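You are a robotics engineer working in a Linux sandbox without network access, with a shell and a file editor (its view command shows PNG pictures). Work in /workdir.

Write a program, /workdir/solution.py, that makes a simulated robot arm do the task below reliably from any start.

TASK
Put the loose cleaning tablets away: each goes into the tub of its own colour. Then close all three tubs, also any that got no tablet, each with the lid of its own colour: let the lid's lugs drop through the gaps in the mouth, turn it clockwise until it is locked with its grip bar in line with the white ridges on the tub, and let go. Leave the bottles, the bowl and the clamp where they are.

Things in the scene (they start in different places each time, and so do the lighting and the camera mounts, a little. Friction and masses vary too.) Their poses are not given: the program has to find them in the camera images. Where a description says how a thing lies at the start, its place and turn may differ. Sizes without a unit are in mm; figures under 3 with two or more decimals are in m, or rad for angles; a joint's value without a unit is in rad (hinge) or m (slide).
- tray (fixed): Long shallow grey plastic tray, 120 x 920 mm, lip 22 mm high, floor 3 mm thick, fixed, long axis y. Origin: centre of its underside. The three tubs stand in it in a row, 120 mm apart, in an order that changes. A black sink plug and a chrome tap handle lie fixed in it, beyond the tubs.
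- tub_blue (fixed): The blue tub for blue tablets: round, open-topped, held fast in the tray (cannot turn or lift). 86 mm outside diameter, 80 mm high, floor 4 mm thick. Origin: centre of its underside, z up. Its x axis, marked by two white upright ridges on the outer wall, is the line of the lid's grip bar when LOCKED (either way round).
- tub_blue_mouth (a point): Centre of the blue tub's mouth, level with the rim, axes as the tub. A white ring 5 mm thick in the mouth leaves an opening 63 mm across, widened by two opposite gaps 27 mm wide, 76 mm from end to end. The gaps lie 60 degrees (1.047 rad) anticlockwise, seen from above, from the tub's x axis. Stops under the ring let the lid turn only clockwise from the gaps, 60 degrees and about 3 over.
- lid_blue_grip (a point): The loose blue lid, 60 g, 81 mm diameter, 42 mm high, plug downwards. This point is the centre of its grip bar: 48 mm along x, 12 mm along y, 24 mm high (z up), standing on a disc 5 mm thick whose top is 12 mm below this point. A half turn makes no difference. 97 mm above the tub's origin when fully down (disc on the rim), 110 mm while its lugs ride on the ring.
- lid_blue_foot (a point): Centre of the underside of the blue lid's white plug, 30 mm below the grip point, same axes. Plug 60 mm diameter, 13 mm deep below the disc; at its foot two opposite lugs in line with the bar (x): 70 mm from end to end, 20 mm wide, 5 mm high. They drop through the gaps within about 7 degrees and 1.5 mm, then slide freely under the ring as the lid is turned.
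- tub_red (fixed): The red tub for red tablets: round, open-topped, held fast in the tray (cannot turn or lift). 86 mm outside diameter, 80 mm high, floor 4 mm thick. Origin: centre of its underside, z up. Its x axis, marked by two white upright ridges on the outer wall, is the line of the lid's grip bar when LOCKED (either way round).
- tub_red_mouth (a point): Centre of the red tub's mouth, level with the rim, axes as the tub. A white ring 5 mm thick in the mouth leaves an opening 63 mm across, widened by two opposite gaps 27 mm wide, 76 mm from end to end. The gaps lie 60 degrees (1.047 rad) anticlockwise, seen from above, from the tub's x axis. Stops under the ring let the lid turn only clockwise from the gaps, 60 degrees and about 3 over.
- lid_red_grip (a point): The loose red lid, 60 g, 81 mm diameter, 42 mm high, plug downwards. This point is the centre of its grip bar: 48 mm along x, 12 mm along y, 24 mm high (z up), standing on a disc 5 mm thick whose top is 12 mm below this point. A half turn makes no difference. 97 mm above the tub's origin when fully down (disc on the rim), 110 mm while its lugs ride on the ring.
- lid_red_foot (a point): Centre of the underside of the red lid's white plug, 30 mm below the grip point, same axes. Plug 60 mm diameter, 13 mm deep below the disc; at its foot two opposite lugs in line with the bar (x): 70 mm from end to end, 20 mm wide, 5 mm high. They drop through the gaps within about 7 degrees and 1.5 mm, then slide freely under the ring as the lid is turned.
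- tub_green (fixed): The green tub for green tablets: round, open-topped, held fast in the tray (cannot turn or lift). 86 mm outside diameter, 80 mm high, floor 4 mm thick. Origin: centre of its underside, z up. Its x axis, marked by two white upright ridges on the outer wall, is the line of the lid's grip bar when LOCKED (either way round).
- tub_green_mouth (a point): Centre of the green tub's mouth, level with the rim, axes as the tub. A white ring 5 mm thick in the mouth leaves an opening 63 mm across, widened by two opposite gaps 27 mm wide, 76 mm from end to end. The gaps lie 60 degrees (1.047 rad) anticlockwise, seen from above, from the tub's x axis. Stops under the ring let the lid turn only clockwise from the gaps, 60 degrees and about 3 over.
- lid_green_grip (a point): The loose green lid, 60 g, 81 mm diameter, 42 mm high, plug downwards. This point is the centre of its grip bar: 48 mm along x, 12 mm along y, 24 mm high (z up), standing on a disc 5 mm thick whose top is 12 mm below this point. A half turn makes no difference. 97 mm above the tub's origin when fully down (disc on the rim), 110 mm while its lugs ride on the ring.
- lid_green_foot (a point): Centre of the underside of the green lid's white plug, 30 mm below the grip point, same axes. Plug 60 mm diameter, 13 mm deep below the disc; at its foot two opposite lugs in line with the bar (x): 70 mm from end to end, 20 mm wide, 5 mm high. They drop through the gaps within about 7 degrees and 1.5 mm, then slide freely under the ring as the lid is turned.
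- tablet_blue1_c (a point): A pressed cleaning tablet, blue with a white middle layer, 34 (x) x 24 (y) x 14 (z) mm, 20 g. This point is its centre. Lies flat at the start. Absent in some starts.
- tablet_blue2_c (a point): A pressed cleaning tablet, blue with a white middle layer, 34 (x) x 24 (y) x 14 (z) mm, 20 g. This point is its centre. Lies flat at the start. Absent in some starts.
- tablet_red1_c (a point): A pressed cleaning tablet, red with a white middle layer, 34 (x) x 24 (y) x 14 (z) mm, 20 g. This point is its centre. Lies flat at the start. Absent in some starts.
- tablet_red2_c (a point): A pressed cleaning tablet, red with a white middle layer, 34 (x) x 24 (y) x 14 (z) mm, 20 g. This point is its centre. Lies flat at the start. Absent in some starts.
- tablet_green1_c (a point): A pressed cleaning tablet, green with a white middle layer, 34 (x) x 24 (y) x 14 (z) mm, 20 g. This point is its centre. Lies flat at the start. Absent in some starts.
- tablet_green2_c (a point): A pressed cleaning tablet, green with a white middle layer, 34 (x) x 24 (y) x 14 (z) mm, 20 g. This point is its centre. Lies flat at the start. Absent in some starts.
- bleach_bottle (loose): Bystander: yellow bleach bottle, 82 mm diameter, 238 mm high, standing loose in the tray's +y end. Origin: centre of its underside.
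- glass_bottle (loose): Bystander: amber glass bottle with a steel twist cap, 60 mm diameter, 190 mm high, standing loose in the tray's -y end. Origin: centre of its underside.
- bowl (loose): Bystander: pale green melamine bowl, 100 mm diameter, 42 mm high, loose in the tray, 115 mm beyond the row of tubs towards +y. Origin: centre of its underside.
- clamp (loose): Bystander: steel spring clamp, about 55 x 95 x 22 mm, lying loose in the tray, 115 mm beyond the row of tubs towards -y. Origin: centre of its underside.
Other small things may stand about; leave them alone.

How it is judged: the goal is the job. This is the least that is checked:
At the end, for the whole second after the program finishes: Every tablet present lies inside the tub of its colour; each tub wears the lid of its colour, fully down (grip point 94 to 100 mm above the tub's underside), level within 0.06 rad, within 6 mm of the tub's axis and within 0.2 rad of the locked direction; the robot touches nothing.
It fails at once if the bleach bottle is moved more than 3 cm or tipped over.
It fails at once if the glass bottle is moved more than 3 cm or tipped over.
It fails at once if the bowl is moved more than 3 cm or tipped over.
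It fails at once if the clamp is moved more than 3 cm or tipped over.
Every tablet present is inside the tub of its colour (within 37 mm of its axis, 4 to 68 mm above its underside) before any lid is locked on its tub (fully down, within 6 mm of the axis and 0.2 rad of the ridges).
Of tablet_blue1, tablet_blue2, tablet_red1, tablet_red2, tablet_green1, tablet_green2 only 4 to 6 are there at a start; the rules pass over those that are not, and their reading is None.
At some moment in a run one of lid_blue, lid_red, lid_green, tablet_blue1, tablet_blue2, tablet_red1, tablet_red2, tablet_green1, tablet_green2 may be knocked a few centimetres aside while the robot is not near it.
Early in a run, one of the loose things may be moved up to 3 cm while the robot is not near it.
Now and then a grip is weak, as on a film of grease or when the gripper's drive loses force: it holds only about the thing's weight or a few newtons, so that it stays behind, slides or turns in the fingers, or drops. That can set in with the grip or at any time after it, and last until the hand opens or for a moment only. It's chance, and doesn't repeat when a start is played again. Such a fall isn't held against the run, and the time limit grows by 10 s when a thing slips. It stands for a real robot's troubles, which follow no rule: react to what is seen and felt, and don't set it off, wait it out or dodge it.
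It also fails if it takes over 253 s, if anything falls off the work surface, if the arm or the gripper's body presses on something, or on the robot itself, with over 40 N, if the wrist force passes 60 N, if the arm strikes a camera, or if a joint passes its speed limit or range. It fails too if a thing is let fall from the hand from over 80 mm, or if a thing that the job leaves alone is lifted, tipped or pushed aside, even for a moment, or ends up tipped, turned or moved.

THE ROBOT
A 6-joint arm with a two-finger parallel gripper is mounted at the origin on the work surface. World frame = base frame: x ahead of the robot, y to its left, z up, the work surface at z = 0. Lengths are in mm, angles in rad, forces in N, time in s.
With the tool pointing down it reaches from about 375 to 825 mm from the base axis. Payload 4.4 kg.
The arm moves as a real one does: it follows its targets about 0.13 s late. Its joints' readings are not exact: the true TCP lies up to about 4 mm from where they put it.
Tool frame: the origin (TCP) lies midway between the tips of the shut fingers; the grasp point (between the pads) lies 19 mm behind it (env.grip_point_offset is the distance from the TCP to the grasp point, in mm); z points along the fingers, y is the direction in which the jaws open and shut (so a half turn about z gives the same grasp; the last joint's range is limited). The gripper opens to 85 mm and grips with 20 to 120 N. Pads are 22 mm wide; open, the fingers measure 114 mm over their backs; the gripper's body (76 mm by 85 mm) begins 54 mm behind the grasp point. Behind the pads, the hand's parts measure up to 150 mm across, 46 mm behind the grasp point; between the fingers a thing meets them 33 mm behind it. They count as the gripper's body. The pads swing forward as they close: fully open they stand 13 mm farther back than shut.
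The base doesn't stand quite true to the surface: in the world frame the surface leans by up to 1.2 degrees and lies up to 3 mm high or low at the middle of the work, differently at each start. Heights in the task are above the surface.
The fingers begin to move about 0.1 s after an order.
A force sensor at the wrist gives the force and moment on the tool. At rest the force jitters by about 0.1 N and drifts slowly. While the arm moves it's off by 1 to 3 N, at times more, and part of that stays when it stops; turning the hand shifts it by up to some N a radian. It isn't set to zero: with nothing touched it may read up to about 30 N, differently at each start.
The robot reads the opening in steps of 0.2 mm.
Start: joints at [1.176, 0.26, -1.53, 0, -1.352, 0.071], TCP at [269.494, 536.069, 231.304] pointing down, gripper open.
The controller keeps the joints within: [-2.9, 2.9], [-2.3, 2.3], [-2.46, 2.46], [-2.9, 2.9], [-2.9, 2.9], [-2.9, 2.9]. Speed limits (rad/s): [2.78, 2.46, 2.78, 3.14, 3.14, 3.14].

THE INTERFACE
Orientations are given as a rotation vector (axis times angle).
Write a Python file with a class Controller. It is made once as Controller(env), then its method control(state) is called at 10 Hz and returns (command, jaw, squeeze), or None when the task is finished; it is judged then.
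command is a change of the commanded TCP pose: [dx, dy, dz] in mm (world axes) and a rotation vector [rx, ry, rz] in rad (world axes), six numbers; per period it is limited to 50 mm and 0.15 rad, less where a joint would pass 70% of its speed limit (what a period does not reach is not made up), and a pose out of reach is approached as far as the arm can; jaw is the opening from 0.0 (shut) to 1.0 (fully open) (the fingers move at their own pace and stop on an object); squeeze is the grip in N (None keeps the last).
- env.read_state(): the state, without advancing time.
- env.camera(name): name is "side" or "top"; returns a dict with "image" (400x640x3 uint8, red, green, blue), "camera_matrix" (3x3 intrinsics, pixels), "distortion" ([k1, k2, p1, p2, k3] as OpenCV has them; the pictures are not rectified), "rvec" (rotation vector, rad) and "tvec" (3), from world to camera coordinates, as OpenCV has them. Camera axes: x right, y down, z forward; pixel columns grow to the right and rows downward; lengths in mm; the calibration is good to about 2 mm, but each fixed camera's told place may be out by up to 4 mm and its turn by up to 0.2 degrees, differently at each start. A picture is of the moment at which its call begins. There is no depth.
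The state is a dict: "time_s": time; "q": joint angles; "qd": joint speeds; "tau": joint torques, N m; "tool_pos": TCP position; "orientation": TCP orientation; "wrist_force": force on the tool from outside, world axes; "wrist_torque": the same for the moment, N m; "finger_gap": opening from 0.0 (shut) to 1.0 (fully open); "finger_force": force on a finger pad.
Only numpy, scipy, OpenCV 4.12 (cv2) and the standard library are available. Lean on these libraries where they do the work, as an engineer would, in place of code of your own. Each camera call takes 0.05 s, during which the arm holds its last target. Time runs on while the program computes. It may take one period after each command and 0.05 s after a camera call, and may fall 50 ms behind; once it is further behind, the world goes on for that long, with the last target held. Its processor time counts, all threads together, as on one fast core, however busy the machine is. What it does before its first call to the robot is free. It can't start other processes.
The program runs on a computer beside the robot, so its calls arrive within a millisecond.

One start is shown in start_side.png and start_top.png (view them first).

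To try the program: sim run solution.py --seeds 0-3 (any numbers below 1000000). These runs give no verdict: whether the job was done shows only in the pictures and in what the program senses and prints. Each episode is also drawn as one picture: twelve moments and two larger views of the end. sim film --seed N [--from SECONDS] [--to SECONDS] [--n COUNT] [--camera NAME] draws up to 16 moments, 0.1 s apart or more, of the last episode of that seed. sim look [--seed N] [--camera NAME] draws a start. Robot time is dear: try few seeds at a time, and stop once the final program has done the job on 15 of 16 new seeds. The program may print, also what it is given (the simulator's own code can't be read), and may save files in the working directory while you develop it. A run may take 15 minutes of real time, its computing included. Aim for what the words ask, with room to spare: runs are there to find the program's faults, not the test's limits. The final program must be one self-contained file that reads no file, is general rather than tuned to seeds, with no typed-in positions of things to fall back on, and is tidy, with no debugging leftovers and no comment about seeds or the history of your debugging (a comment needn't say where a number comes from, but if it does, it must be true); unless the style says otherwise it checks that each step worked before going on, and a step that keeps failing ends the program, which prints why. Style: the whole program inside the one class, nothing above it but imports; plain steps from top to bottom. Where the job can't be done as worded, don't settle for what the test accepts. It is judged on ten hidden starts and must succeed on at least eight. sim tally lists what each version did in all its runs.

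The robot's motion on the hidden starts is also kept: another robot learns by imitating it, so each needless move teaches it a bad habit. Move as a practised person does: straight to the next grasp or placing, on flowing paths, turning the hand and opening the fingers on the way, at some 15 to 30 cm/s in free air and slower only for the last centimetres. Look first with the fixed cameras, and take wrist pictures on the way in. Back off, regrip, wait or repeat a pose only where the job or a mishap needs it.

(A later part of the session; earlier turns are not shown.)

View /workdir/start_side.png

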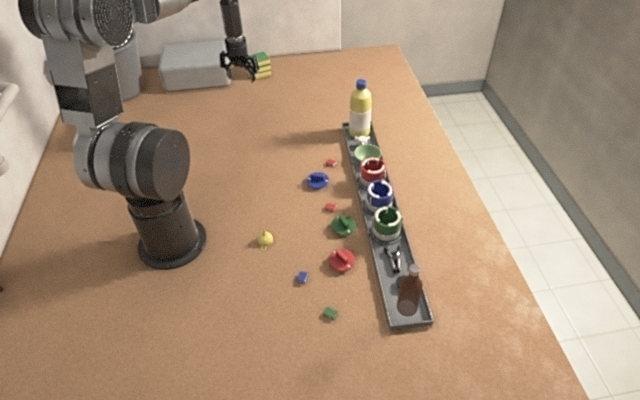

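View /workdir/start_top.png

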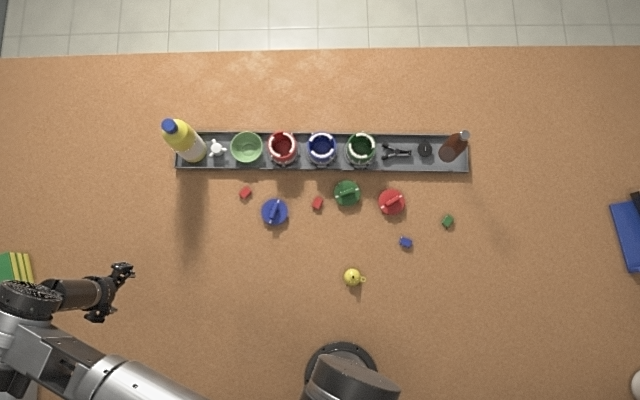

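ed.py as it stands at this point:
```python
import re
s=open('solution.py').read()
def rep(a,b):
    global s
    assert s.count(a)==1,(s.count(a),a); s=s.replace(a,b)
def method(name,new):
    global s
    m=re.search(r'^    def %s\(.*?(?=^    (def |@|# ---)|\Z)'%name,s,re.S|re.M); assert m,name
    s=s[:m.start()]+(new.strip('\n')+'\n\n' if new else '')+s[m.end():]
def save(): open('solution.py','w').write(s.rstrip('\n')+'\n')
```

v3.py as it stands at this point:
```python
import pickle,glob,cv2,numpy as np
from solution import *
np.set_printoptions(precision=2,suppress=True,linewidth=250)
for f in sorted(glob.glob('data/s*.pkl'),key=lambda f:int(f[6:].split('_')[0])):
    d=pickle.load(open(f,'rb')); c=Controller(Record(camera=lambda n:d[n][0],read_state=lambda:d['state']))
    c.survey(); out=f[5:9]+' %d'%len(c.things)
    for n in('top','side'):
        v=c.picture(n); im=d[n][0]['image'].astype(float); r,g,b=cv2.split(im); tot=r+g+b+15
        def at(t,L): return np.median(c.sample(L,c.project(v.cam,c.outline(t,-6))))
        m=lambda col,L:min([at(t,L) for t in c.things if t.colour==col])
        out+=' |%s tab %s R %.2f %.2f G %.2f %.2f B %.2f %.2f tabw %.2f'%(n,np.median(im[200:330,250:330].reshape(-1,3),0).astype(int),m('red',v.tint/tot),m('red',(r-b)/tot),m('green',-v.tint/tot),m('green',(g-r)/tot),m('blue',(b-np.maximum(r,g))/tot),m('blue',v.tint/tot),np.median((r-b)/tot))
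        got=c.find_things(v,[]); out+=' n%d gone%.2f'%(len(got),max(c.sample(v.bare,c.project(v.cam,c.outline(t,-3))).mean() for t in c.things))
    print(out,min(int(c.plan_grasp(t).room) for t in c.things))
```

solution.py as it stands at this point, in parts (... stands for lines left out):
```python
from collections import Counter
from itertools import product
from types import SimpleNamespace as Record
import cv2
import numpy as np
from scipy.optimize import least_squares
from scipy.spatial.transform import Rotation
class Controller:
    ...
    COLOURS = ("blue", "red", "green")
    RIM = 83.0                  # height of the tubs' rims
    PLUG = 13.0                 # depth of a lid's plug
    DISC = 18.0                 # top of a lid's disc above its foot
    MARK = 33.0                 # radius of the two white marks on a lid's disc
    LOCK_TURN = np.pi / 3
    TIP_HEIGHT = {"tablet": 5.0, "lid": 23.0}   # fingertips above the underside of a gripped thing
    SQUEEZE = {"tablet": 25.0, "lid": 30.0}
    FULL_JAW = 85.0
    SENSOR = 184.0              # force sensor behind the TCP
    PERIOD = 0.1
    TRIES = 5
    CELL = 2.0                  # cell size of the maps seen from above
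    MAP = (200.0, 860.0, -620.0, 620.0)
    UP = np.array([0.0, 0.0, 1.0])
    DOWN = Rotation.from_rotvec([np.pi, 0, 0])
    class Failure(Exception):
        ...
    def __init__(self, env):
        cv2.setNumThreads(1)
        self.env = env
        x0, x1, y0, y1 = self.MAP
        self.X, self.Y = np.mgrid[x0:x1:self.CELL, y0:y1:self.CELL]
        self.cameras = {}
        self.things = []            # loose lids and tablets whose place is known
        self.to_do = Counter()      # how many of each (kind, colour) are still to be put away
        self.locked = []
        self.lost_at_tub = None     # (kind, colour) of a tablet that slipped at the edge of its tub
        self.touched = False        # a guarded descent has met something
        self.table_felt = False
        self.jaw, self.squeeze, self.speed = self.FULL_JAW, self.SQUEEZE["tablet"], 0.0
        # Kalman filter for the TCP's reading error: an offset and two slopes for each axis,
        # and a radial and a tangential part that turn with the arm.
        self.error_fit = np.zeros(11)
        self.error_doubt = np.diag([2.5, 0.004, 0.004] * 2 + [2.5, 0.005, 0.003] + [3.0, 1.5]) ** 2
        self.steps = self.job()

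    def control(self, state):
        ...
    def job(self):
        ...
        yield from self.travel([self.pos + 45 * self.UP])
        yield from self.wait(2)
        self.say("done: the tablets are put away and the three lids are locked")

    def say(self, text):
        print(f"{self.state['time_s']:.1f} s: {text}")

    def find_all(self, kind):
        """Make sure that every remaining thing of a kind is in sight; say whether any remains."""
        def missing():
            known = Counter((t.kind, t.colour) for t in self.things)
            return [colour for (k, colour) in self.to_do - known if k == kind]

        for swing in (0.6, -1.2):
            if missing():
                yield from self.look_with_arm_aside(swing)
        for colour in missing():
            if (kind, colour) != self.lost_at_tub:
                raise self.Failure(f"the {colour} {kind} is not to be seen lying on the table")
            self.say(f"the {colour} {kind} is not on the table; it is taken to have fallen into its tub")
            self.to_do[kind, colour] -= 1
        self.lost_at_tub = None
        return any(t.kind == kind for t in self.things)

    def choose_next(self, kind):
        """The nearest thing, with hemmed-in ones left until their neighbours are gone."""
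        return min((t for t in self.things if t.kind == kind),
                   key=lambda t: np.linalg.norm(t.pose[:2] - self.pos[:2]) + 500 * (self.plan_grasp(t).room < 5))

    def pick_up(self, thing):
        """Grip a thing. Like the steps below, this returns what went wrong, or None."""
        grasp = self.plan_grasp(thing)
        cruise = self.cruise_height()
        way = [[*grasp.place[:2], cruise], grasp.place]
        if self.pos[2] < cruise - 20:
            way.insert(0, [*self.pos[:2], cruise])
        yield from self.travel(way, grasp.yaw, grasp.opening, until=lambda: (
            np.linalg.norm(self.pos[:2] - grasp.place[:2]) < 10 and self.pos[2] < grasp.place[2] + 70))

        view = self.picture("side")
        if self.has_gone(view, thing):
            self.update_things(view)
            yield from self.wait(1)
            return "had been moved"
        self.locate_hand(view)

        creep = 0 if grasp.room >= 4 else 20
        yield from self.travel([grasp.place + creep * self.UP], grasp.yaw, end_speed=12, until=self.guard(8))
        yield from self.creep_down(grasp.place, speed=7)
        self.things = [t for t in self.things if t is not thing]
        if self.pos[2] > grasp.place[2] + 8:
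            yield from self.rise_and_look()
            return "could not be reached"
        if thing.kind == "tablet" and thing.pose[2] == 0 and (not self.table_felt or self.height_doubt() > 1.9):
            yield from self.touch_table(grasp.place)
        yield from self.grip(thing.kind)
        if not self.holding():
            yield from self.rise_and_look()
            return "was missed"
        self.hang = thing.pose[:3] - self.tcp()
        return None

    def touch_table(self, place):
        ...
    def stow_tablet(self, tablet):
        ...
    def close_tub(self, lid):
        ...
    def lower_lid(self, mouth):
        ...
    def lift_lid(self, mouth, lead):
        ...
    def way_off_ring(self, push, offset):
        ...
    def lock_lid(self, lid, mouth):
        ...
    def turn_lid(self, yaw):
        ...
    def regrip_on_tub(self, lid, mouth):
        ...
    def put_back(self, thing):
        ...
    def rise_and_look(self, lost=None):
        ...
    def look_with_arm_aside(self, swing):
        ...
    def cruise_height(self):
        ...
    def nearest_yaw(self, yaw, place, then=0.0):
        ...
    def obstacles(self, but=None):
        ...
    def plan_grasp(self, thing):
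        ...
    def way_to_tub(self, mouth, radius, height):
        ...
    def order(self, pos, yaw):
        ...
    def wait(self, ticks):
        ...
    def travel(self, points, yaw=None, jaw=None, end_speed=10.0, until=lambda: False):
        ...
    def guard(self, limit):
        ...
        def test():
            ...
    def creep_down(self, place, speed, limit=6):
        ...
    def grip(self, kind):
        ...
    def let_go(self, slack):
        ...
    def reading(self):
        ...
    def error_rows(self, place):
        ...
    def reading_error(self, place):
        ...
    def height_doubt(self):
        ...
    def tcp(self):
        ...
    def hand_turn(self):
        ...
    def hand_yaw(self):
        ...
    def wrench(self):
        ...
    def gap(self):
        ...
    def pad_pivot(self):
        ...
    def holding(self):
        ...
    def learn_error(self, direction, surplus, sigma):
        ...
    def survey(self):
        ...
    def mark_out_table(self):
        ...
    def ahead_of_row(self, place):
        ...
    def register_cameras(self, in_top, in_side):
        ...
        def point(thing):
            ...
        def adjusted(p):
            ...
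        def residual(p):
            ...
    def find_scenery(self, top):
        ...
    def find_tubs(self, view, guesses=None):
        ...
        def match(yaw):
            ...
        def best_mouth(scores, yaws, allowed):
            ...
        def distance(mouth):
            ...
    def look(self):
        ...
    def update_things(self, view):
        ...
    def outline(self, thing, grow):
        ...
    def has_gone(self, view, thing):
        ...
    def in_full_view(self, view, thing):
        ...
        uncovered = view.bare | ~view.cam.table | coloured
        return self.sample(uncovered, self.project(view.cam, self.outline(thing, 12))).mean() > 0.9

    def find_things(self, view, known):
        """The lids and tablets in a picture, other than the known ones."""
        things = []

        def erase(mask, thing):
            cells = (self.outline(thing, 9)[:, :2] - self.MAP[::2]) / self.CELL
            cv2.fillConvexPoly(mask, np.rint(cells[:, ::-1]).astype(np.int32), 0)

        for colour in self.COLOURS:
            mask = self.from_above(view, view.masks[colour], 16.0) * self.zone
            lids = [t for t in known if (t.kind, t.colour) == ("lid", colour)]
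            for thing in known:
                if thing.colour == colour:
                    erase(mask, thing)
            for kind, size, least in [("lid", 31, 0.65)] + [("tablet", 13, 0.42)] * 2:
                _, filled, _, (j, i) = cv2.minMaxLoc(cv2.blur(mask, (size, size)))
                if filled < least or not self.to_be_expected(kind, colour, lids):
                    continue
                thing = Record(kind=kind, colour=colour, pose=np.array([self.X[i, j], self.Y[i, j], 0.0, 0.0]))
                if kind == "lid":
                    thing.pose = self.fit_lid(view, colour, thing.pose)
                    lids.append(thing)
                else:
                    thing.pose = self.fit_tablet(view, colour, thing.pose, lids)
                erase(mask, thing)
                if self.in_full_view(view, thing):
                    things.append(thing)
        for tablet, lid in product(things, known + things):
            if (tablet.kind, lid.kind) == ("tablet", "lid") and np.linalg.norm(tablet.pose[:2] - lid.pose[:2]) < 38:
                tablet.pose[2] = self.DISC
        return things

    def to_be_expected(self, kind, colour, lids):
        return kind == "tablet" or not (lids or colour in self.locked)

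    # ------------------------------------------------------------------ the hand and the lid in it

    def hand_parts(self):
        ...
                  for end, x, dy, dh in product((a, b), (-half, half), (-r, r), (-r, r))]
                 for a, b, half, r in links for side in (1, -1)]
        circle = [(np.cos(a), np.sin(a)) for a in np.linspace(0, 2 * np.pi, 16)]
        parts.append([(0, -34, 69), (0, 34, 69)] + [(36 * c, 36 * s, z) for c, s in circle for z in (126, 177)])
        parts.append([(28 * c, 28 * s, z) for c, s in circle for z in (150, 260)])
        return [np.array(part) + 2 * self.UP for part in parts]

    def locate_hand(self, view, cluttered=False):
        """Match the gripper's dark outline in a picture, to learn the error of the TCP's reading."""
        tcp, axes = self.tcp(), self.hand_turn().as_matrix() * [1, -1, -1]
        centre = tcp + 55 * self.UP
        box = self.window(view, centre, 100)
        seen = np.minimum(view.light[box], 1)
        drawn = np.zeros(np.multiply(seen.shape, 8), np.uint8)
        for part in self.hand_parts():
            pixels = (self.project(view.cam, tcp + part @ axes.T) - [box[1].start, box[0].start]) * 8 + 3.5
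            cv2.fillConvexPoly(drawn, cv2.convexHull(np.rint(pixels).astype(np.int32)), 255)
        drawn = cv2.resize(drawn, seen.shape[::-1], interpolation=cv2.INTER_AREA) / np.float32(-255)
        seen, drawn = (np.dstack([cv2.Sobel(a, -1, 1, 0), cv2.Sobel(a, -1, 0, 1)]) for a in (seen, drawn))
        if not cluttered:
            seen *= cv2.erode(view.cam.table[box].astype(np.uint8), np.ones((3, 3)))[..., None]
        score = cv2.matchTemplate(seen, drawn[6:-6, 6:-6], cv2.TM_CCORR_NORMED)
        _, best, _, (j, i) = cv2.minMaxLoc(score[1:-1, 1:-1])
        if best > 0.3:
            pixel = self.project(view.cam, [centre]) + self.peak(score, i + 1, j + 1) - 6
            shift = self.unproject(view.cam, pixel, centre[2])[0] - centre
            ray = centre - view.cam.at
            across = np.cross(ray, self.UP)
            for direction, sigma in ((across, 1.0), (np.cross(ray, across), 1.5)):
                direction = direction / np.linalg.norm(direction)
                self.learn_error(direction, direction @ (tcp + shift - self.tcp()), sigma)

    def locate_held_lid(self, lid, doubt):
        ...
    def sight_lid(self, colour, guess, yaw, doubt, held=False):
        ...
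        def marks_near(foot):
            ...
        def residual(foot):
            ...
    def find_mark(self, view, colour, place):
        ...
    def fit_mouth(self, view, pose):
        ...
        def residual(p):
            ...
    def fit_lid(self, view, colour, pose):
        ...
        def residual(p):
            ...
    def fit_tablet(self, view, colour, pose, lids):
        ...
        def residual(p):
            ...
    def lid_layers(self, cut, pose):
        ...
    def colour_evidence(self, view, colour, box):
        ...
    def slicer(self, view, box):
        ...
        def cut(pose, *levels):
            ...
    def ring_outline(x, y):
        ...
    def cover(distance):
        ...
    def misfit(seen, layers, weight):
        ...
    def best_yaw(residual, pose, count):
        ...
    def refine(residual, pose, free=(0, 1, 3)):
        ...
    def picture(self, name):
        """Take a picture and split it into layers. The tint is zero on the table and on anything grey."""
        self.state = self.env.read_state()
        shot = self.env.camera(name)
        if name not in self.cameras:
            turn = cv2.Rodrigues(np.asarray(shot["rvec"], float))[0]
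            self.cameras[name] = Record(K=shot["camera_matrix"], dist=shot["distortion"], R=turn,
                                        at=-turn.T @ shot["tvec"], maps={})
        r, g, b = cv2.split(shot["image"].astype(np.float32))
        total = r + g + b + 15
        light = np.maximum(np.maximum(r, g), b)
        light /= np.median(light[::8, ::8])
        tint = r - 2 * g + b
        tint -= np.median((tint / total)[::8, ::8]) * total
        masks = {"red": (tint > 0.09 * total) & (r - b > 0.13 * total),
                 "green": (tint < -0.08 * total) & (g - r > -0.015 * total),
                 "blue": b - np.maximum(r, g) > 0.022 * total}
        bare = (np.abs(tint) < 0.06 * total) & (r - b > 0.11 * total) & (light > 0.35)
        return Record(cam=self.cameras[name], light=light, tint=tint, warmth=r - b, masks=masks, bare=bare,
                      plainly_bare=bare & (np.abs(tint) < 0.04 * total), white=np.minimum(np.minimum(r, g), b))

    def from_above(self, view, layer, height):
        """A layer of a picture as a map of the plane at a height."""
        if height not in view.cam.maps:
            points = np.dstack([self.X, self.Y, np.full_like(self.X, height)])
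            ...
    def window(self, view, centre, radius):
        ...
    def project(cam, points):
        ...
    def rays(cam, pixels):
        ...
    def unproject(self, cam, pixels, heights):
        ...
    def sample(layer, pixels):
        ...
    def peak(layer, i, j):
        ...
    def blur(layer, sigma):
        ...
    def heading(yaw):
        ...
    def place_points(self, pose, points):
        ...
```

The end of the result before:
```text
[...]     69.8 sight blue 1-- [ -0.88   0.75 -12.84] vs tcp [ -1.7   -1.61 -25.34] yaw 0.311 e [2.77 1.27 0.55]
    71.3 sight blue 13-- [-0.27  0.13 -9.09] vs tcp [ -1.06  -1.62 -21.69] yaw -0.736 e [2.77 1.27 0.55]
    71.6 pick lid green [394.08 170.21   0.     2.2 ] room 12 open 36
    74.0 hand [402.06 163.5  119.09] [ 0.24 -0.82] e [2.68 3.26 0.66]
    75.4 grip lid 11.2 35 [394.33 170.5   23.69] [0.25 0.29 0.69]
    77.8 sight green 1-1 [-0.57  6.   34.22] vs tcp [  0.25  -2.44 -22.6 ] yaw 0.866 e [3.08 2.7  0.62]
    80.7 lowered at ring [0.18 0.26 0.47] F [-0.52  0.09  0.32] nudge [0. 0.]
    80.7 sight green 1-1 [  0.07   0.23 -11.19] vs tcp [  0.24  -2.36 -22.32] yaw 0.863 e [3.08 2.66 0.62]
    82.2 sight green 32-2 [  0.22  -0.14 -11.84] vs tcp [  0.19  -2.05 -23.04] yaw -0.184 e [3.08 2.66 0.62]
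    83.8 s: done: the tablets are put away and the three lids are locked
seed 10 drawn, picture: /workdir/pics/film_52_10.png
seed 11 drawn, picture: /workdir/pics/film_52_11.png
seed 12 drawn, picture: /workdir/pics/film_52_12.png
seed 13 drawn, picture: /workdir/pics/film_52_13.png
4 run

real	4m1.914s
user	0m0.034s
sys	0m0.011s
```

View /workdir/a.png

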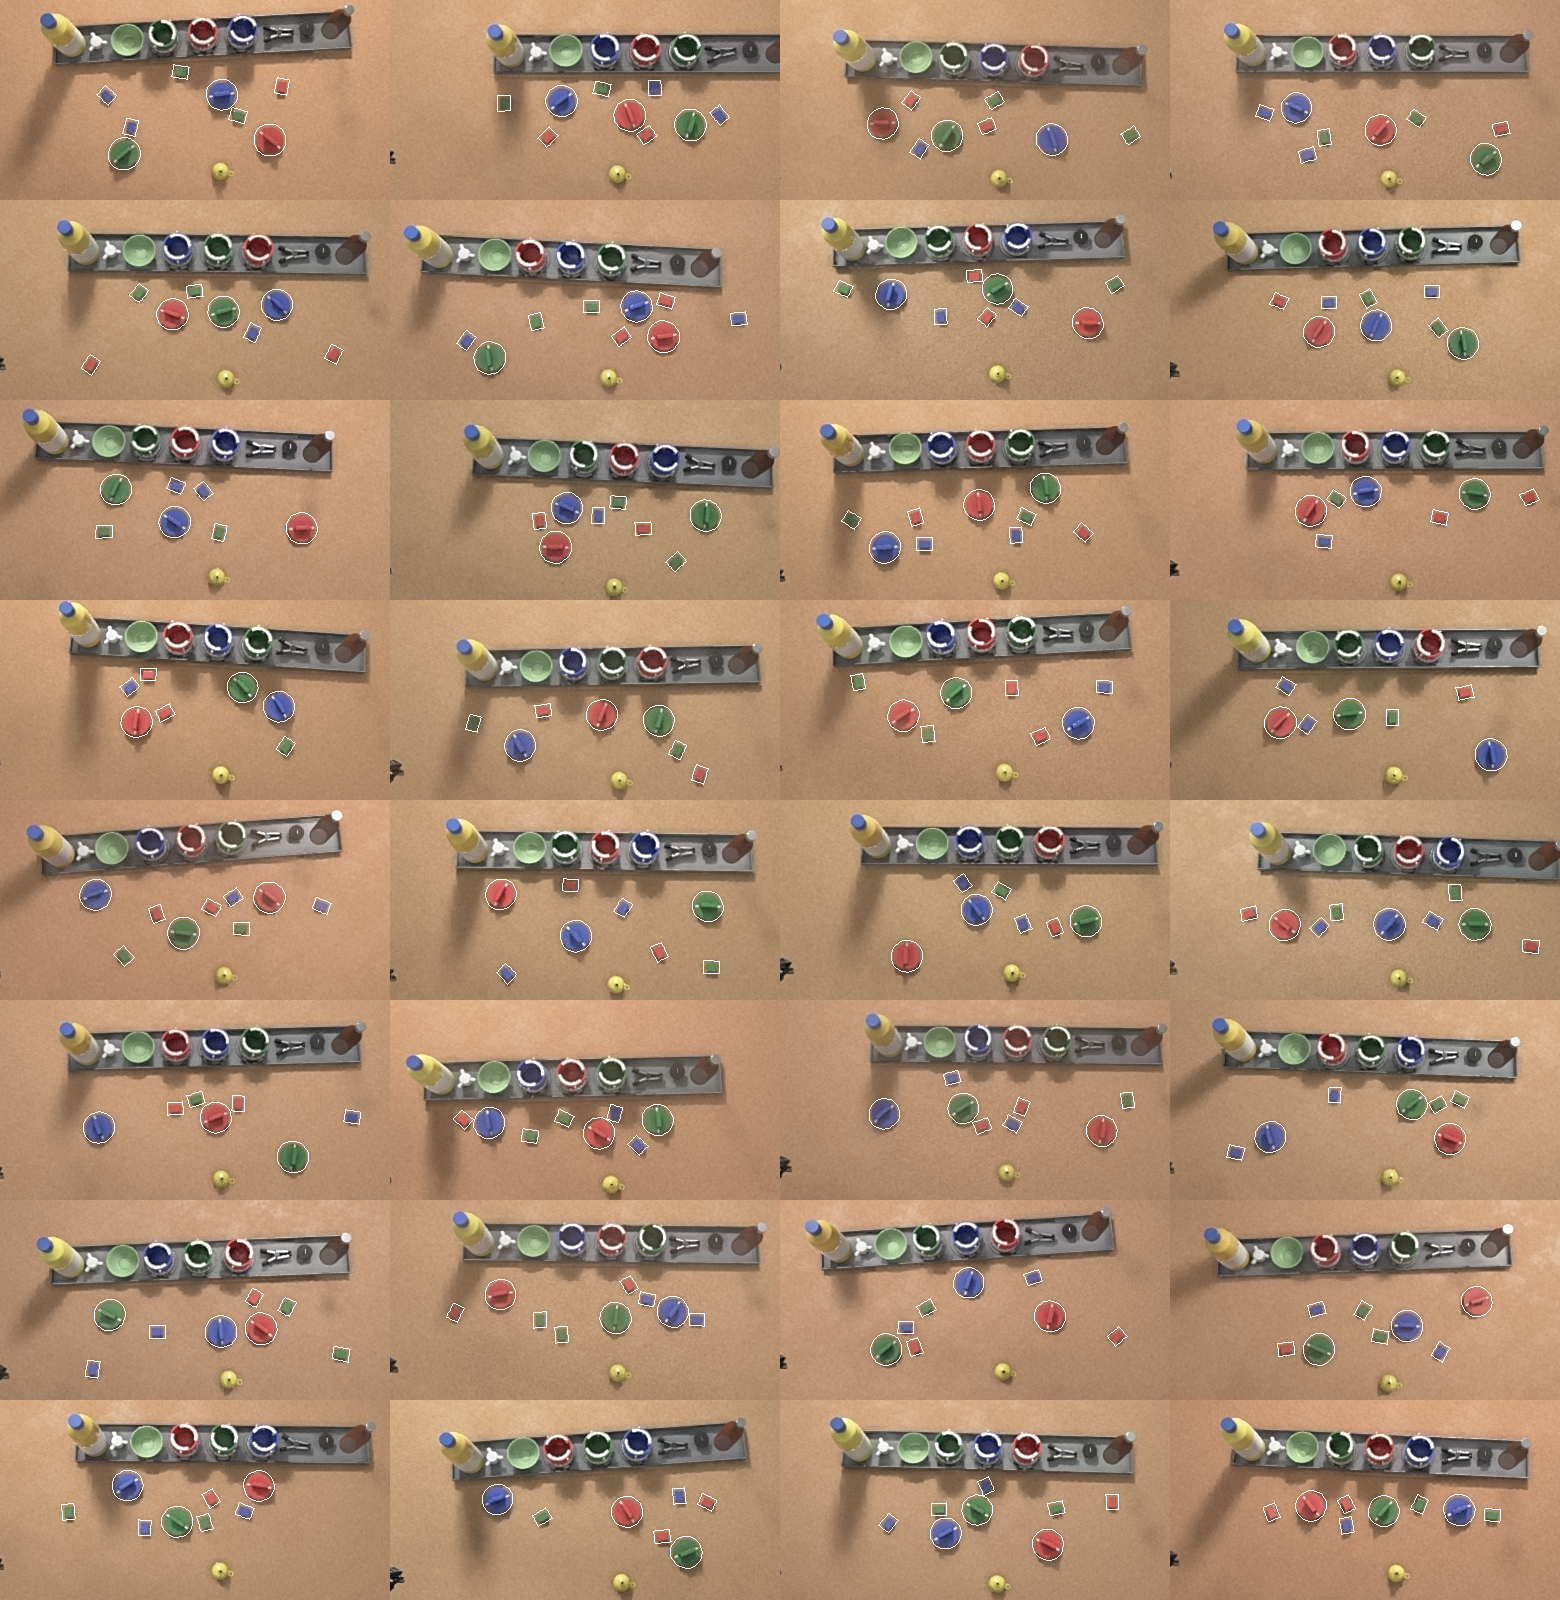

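```bash
cd /workdir && cat shots.py ld.py; python3 shots.py logs/222282_7752.pkl 21.5 22.0
```

View /workdir/a.png

```text
from ld import *
import cv2,sys
from solution import Controller as C
from types import SimpleNamespace
L=load(int(sys.argv[1]) if len(sys.argv[1])<4 else sys.argv[1]); lean,org,cams,tubs=L['cal'][0]
T=[]
for n,st,d,tag in L['shots']:
    if float(sys.argv[2])<=st['time_s']<=float(sys.argv[3]) and (len(sys.argv)<5 or n==sys.argv[4]):
        p=lean.inv().apply(st['tool_pos']-org); u,v=np.rint(C.project(cams[n],p)).astype(int)
        im=cv2.copyMakeBorder(d['image'][...,::-1],50,50,50,50,0)[v+10:v+80,u+15:u+85]
        im=cv2.resize(im,(385,385),interpolation=cv2.INTER_CUBIC); cv2.putText(im,'%s %s %.1f'%(n,tag,st['time_s']),(3,15),0,.55,(0,255,255),1); T.append(im)
while len(T)%4:T.append(T[0]*0)
cv2.imwrite('a.png',np.vstack([np.hstack(T[i:i+4]) for i in range(0,len(T),4)]))
import pickle,glob,numpy as np,collections
np.set_printoptions(precision=2,suppress=True,linewidth=220)
def load(f=-1):
    if isinstance(f,int): f=sorted(glob.glob('logs/*.pkl'))[f]
    L=collections.defaultdict(list); 
    for g in sorted(glob.glob(f+'*')):
      h=open(g,'rb')
      while True:
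        try:k,v=pickle.load(h)
        except Exception:break
        L[k].append(v)
    return L
def show(L,a,b):
    f0=None
    for st,sent,yaw,jaw,cpu in L['states']:
        if a<=st['time_s']<=b:
            if f0 is None:f0,m0=st['wrist_force'],st['wrist_torque']
            print('%.2f'%st['time_s'],st['tool_pos'],sent-st['tool_pos'],'F',st['wrist_force']-f0,'M',st['wrist_torque']-m0,'gap %.1f/%.0f ff %.0f yaw %.2f cpu %.0f'%(st['finger_gap']*85,jaw,st['finger_force'],yaw,cpu*1000))
```

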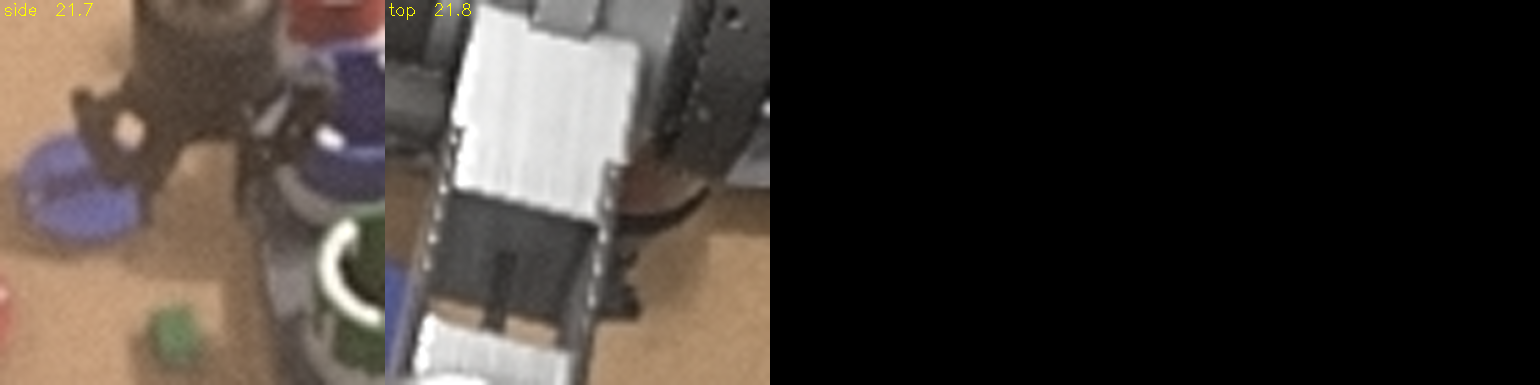

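```bash
cd /workdir && cat > v5.py <<'E'
from ld import *
import cv2
from solution import *
for f in sorted(glob.glob('logs/*.pkl'))+sorted(glob.glob('oldlogs/*.pkl'))[-3:]:
    L=load(f); S=L['shots']; cur={}
    env=Record(camera=lambda n:cur[n],read_state=lambda:cur['st'])
    c=Controller(env); cur.update(top=S[0][2],side=S[1][2],st=S[0][1]); c.survey()
    o={'side':[], 'top':[]};tb={'side':[], 'top':[]}
    for n,st,d,tag in S:
        cur[n]=d;cur['st']=st; v=c.picture(n)
        tcp, axes = c.tcp(), c.hand_turn().as_matrix() * [1, -1, -1]
        m=np.zeros((400,640),np.uint8)
        for p in c.hand_parts(): cv2.fillConvexPoly(m,cv2.convexHull(np.rint(c.project(v.cam,tcp+p@axes.T)).astype(np.int32)),1)
        e=cv2.erode(m,np.ones((5,5)))>0
        o[n].append(np.r_[np.percentile(v.light[e],[50,90]),v.bare[e].mean()])
        z=np.zeros((400,640),np.uint8); P=np.rint(c.project(v.cam,np.dstack([c.X,c.Y,0*c.X])[c.zone])).astype(int); P=P[(P>=0).all(1)&(P[:,0]<640)&(P[:,1]<400)]; z[P[:,1],P[:,0]]=1
        ok=(cv2.erode((v.bare&(m==0)).astype(np.uint8),np.ones((5,5)))>0)&(z>0)
        tb[n].append(np.percentile(v.light[ok],[.1,1,5]))
    print(f,*[(n,np.max(o[n],0),np.min(tb[n],0)) for n in o])
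E
python3 v5.py
```

```text
logs/222282_7750.pkl ('side', array([0.5 , 0.64, 0.6 ]), array([0.51, 0.69, 0.79])) ('top', array([0.43, 0.82, 0.24]), array([0.53, 0.6 , 0.71]))
logs/222282_7751.pkl ('side', array([0.45, 0.67, 0.2 ]), array([0.6 , 0.71, 0.88])) ('top', array([0.45, 0.69, 0.27]), array([0.53, 0.63, 0.79]))
logs/222282_7752.pkl ('side', array([0.51, 0.6 , 0.79]), array([0.42, 0.63, 0.76])) ('top', array([0.52, 1.35, 0.17]), array([0.55, 0.64, 0.76]))
logs/222282_7753.pkl ('side', array([0.41, 0.61, 0.34]), array([0.6 , 0.72, 0.85])) ('top', array([0.85, 1.52, 0.18]), array([0.59, 0.66, 0.83]))
oldlogs/221369_23125.pkl ('side', array([0.49, 0.7 , 0.09]), array([0.79, 0.88, 0.97])) ('top', array([0.46, 0.88, 0.25]), array([0.68, 0.81, 0.9 ]))
oldlogs/221369_23127.pkl ('side', array([0.34, 0.56, 0.29]), array([0.56, 0.61, 0.72])) ('top', array([0.44, 1.56, 0.21]), array([0.52, 0.6 , 0.7 ]))
oldlogs/221369_23128.pkl ('side', array([0.37, 0.61, 0.22]), array([0.6 , 0.65, 0.77])) ('top', array([0.46, 1.49, 0.21]), array([0.55, 0.62, 0.71]))
```

```bash
cd /workdir && cat > e7.py <<'E'
from ed import *
rep('''        self.cameras = {}
''','''        self.cameras = {}
        self.lean = self.origin = None      # the table frame in the robot's frame
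''')
rep('''        bare = (np.abs(tint) < 0.06 * total) & (r - b > 0.11 * total) & (light > 0.35)
        return Record(cam=self.cameras[name], light=light, tint=tint, warmth=r - b, masks=masks, bare=bare,
                      plainly_bare=bare & (np.abs(tint) < 0.04 * total), white=np.minimum(np.minimum(r, g), b))
''','''        bare = (np.abs(tint) < 0.06 * total) & (r - b > 0.11 * total) & (light > 0.35)
        if self.lean is not None:
            # In glare the gripper takes on the table's colour.
            bare &= cv2.dilate(self.draw_hand(self.cameras[name], np.s_[0:len(r), 0:len(r.T)]), np.ones((5, 5))) == 0
        plainly_bare = bare & (np.abs(tint) < 0.04 * total) & (light > 0.52)
        return Record(cam=self.cameras[name], light=light, tint=tint, warmth=r - b, masks=masks, bare=bare,
                      plainly_bare=plainly_bare, white=np.minimum(np.minimum(r, g), b))
''')
rep('''    def locate_hand(self, view, cluttered=False):
        """Match the gripper's dark outline in a picture, to learn the error of the TCP's reading."""
        tcp, axes = self.tcp(), self.hand_turn().as_matrix() * [1, -1, -1]
''','''    def draw_hand(self, cam, box, zoom=1):
        """The gripper's silhouette in a window of a picture."""
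        tcp, axes = self.tcp(), self.hand_turn().as_matrix() * [1, -1, -1]
        drawn = np.zeros([zoom * (span.stop - span.start) for span in box], np.uint8)
        for part in self.hand_parts():
            pixels = (self.project(cam, tcp + part @ axes.T) - [box[1].start, box[0].start] + 0.5) * zoom - 0.5
            cv2.fillConvexPoly(drawn, cv2.convexHull(np.rint(pixels).astype(np.int32)), 255)
        return drawn

    def locate_hand(self, view, cluttered=False):
        """Match the gripper's dark outline in a picture, to learn the error of the TCP's reading."""
        tcp = self.tcp()
''')
rep('''        drawn = np.zeros(np.multiply(seen.shape, 8), np.uint8)
        for part in self.hand_parts():
            pixels = (self.project(view.cam, tcp + part @ axes.T) - [box[1].start, box[0].start]) * 8 + 3.5
            cv2.fillConvexPoly(drawn, cv2.convexHull(np.rint(pixels).astype(np.int32)), 255)
        drawn = cv2.resize(drawn, seen''','''        drawn = cv2.resize(self.draw_hand(view.cam, box, zoom=8), seen''')
rep('''seen.shape[::-1], interpolation=cv2.INTER_AREA) / np.float32(-255)
''','''seen.shape[::-1], interpolation=cv2.INTER_AREA)
        drawn = drawn / np.float32(-255)
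''')
rep('''        def erase(mask, thing):
            cells = (self.outline(thing, 9)[:, :2] - self.MAP[::2]) / self.CELL
            cv2.fillConvexPoly(mask, np.rint(cells[:, ::-1]).astype(np.int32), 0)
''','''        def border(thing, grow):
            return ((self.outline(thing, grow)[:, :2] - self.MAP[::2]) / self.CELL)[:, ::-1]

        def erase(mask, thing):
            cv2.fillConvexPoly(mask, np.rint(border(thing, 9)).astype(np.int32), 0)
''')
rep('''                if self.in_full_view(view, thing):
''','''                part_of_a_lid = kind == "tablet" and self.sample(mask, border(thing, 12)).mean() > 0.25
                if self.in_full_view(view, thing) and not part_of_a_lid:
''')
rep('''                if filled < least or not self.to_be_expected(kind, colour, lids):
''','''                if filled < least or kind == "lid" and (lids or colour in self.locked):
''')
method('to_be_expected','')
method('find_all','''
    def find_all(self, kind):
        """Make sure that the place of every remaining thing is known; say whether any of a kind remains."""
        def missing():
            return list(self.to_do - Counter((t.kind, t.colour) for t in self.things))

        for swing in (0.6, -1.2):
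            if missing():
                yield from self.look_with_arm_aside(swing)
        for lost in missing():
            name = f"the {lost[1]} {lost[0]}"
            if lost != self.lost_at_tub:
                raise self.Failure(f"{name} is not to be seen lying on the table")
            self.say(f"{name} is not on the table; it is taken to have fallen into its tub")
            self.to_do[lost] -= 1
        self.lost_at_tub = None
        return any(t.kind == kind for t in self.things)
''')
rep('''        if self.has_gone(view, thing):
            self.update_things(view)
            yield from self.wait(1)
            return "had been moved"
''','''        if any(self.has_gone(view, t) for t in self.things if np.linalg.norm(t.pose[:2] - thing.pose[:2]) < 140):
            self.update_things(view)
            yield from self.wait(1)
            return "or a thing near it had been moved"
''')
save()
E
python3 e7.py; cat > v6.py <<'E'
from ld import *
import cv2,sys,time
from solution import *
# replay: every logged picture against the survey's things; report gone/new
for f in sorted(glob.glob('logs/*.pkl'))+sorted(glob.glob('oldlogs/22136*.pkl')):
    L=load(f); S=L['shots']; cur={}
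    env=Record(camera=lambda n:cur[n],read_state=lambda:cur['st'])
    c=Controller(env); cur.update(top=S[0][2],side=S[1][2],st=S[0][1]); c.survey()
    grips=[(t,a[4]) for t,a in L['notes'] if a[0]=='grip']; print(f); ev=[]
    for n,st,d,tag in S[2:]:
        if tag: continue
        while grips and grips[0][0]<st['time_s']:
            p=grips.pop(0)[1]
            for t in c.things:
                if np.linalg.norm(t.pose[:2]-p[:2])<12 and t.kind=='lid': c.locked.append(t.colour)
            c.things=[t for t in c.things if np.linalg.norm(t.pose[:2]-p[:2])>12]
        cur[n]=d;cur['st']=st; v=c.picture(n); b=list(c.things); c.update_things(v)
        g = lambda A, B: [(t.kind[0] + t.colour[0], t.pose.round(1).tolist()) for t in A if not any(t is u for u in B)]
        if g(b,c.things) or g(c.things,b): print('  %.1f'%st['time_s'],n,'gone',g(b,c.things),'new',g(c.things,b))
        # cold search: nothing known
        lk=c.locked; c.locked=[]
        for t in c.find_things(v,[]):
            if not any(t.kind==u.kind and t.colour==u.colour and np.linalg.norm(t.pose[:2]-u.pose[:2])<6 for u in c.things): print('     cold %.1f'%st['time_s'],n,t.kind,t.colour,t.pose, [(u.kind,u.pose[:2]) for u in c.things if np.linalg.norm(t.pose[:2]-u.pose[:2])<60])
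        c.locked=lk
E
python3 v6.py; python3 v3.py | awk '{print $1,$2}' | xargs
```

```text
logs/222282_7750.pkl
logs/222282_7751.pkl
  16.8 top gone [('lg', [524.5, -293.0, 0.0, 2.2])] new [('lg', [566.7, -283.9, 0.0, 2.2])]
     cold 22.9 top tablet blue [542.26  84.25   0.     0.01] [('lid', array([543.26,  61.03]))]
     cold 24.9 side lid red [525.31 185.48   0.     0.46] [('lid', array([509.04, 191.24]))]
logs/222282_7752.pkl
  16.9 top gone [('tb', [378.3, -221.1, 0.0, 0.1])] new [('tb', [423.5, -229.9, 0.0, 0.1])]
     cold 18.6 side tablet blue [500.67 -65.15   0.     2.71] [('lid', array([498.23, -47.83]))]
     cold 18.6 side tablet blue [485.79 -26.32   0.     0.55] [('lid', array([498.23, -47.83]))]
  21.7 side gone [] new [('tg', [535.6, -155.6, 0.0, 1.6])]
     cold 21.7 side tablet blue [500.2  -65.75   0.     3.01] [('lid', array([498.23, -47.83]))]
     cold 21.7 side tablet blue [485.83 -30.47   0.     2.09] [('lid', array([498.23, -47.83]))]
     cold 22.4 side tablet blue [482.7  -64.53   0.     2.39] [('lid', array([498.23, -47.83]))]
     cold 22.4 side lid green [527.32 316.81   0.     2.86] [('lid', array([533.21, 318.5 ]))]
     cold 26.3 top tablet blue [503.96 -18.8    0.    -0.15] [('lid', array([498.23, -47.83]))]
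     cold 28.0 side tablet green [504.99 319.37   0.     1.58] [('lid', array([533.21, 318.5 ]))]
logs/222282_7753.pkl
  16.1 side gone [] new [('tb', [515.9, 87.9, 0.0, 1.0])]
     cold 21.4 top tablet blue [ 526.81 -204.4     0.     -0.16] [('lid', array([ 530.49, -172.54]))]
     cold 29.7 side tablet red [499.42   7.74   0.     1.21] [('lid', array([485.6 ,  18.72]))]
     cold 34.1 top tablet blue [ 527.06 -203.82    0.     -0.15] [('lid', array([ 530.49, -172.54]))]
  48.2 top gone [('lr', [485.6, 18.7, 0.0, 3.0])] new []
  48.2 side gone [] new [('lr', [496.5, 83.9, 0.0, 3.0])]
     cold 63.0 side lid blue [ 528.27 -174.42    0.      2.44] []
oldlogs/221369_23125.pkl
     cold 17.5 top tablet green [504.2   66.56   0.     0.26] [('lid', array([492.62,  93.63]))]
     cold 19.4 side lid blue [360.33 305.83   0.     1.89] [('lid', array([371.77, 295.34]))]
     cold 26.3 side lid blue [358.16 291.1    0.     1.77] [('lid', array([371.77, 295.34]))]
  30.9 top gone [('lg', [492.6, 93.6, 0.0, 1.4])] new []
  30.9 side gone [] new [('lg', [492.1, 92.9, 0.0, 1.4])]
oldlogs/221369_23127.pkl
     cold 10.5 top lid blue [485.16  23.63   0.     2.79] [('lid', array([483.58,  10.69]))]
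     cold 16.9 top tablet green [478.83 263.17   0.     0.08] [('lid', array([484.46, 230.01]))]
     cold 18.8 side tablet green [473.97 216.79   0.     2.2 ] [('lid', array([484.46, 230.01]))]
     cold 22.9 top tablet green [478.73 263.33   0.     0.08] [('lid', array([484.46, 230.01]))]
  31.5 side gone [('lg', [484.5, 230.0, 0.0, 0.6])] new []
  39.2 top gone [] new [('lg', [484.3, 230.0, 0.0, 0.6])]
oldlogs/221369_23128.pkl
     cold 19.1 side lid blue [502.45 -11.36   0.     2.51] [('lid', array([487.44,   2.12]))]
     cold 19.1 side tablet red [447.68 231.18   0.     1.46] [('lid', array([483.03, 221.07]))]
     cold 26.3 side lid blue [475.02   3.07   0.     2.67] [('lid', array([487.44,   2.12]))]
     cold 26.3 side lid red [469.92 208.14   0.     0.25] [('lid', array([483.03, 221.07]))]
     cold 30.8 top tablet blue [500.85  19.68   0.     2.66] [('lid', array([487.44,   2.12]))]
     cold 42.8 side lid red [472.06 219.94   0.     1.32] [('lid', array([483.03, 221.07]))]
s0_8 7 s1_8 7 s2_8 8 s3_8 8 s4_2 7 s5_2 9 s6_2 8 s7_2 7 s8_1 8 s9_1 9 s10_ 8 s11_ 8 s12_ 8 s13_ 9 s14_ 9 s15_ 8 s16_ 7 s17_ 8 s18_ 9 s19_ 7 s20_ 7 s21_ 7 s22_ 8 s23_ 7 s24_ 9 s25_ 8 s26_ 7 s27_ 9 s28_ 7 s29_ 8 s30_ 8 s31_ 7 s32_ 8 s33_ 9 s34_ 8 s35_ 8 s36_ 8 s37_ 7 s38_ 8 s39_ 8
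```

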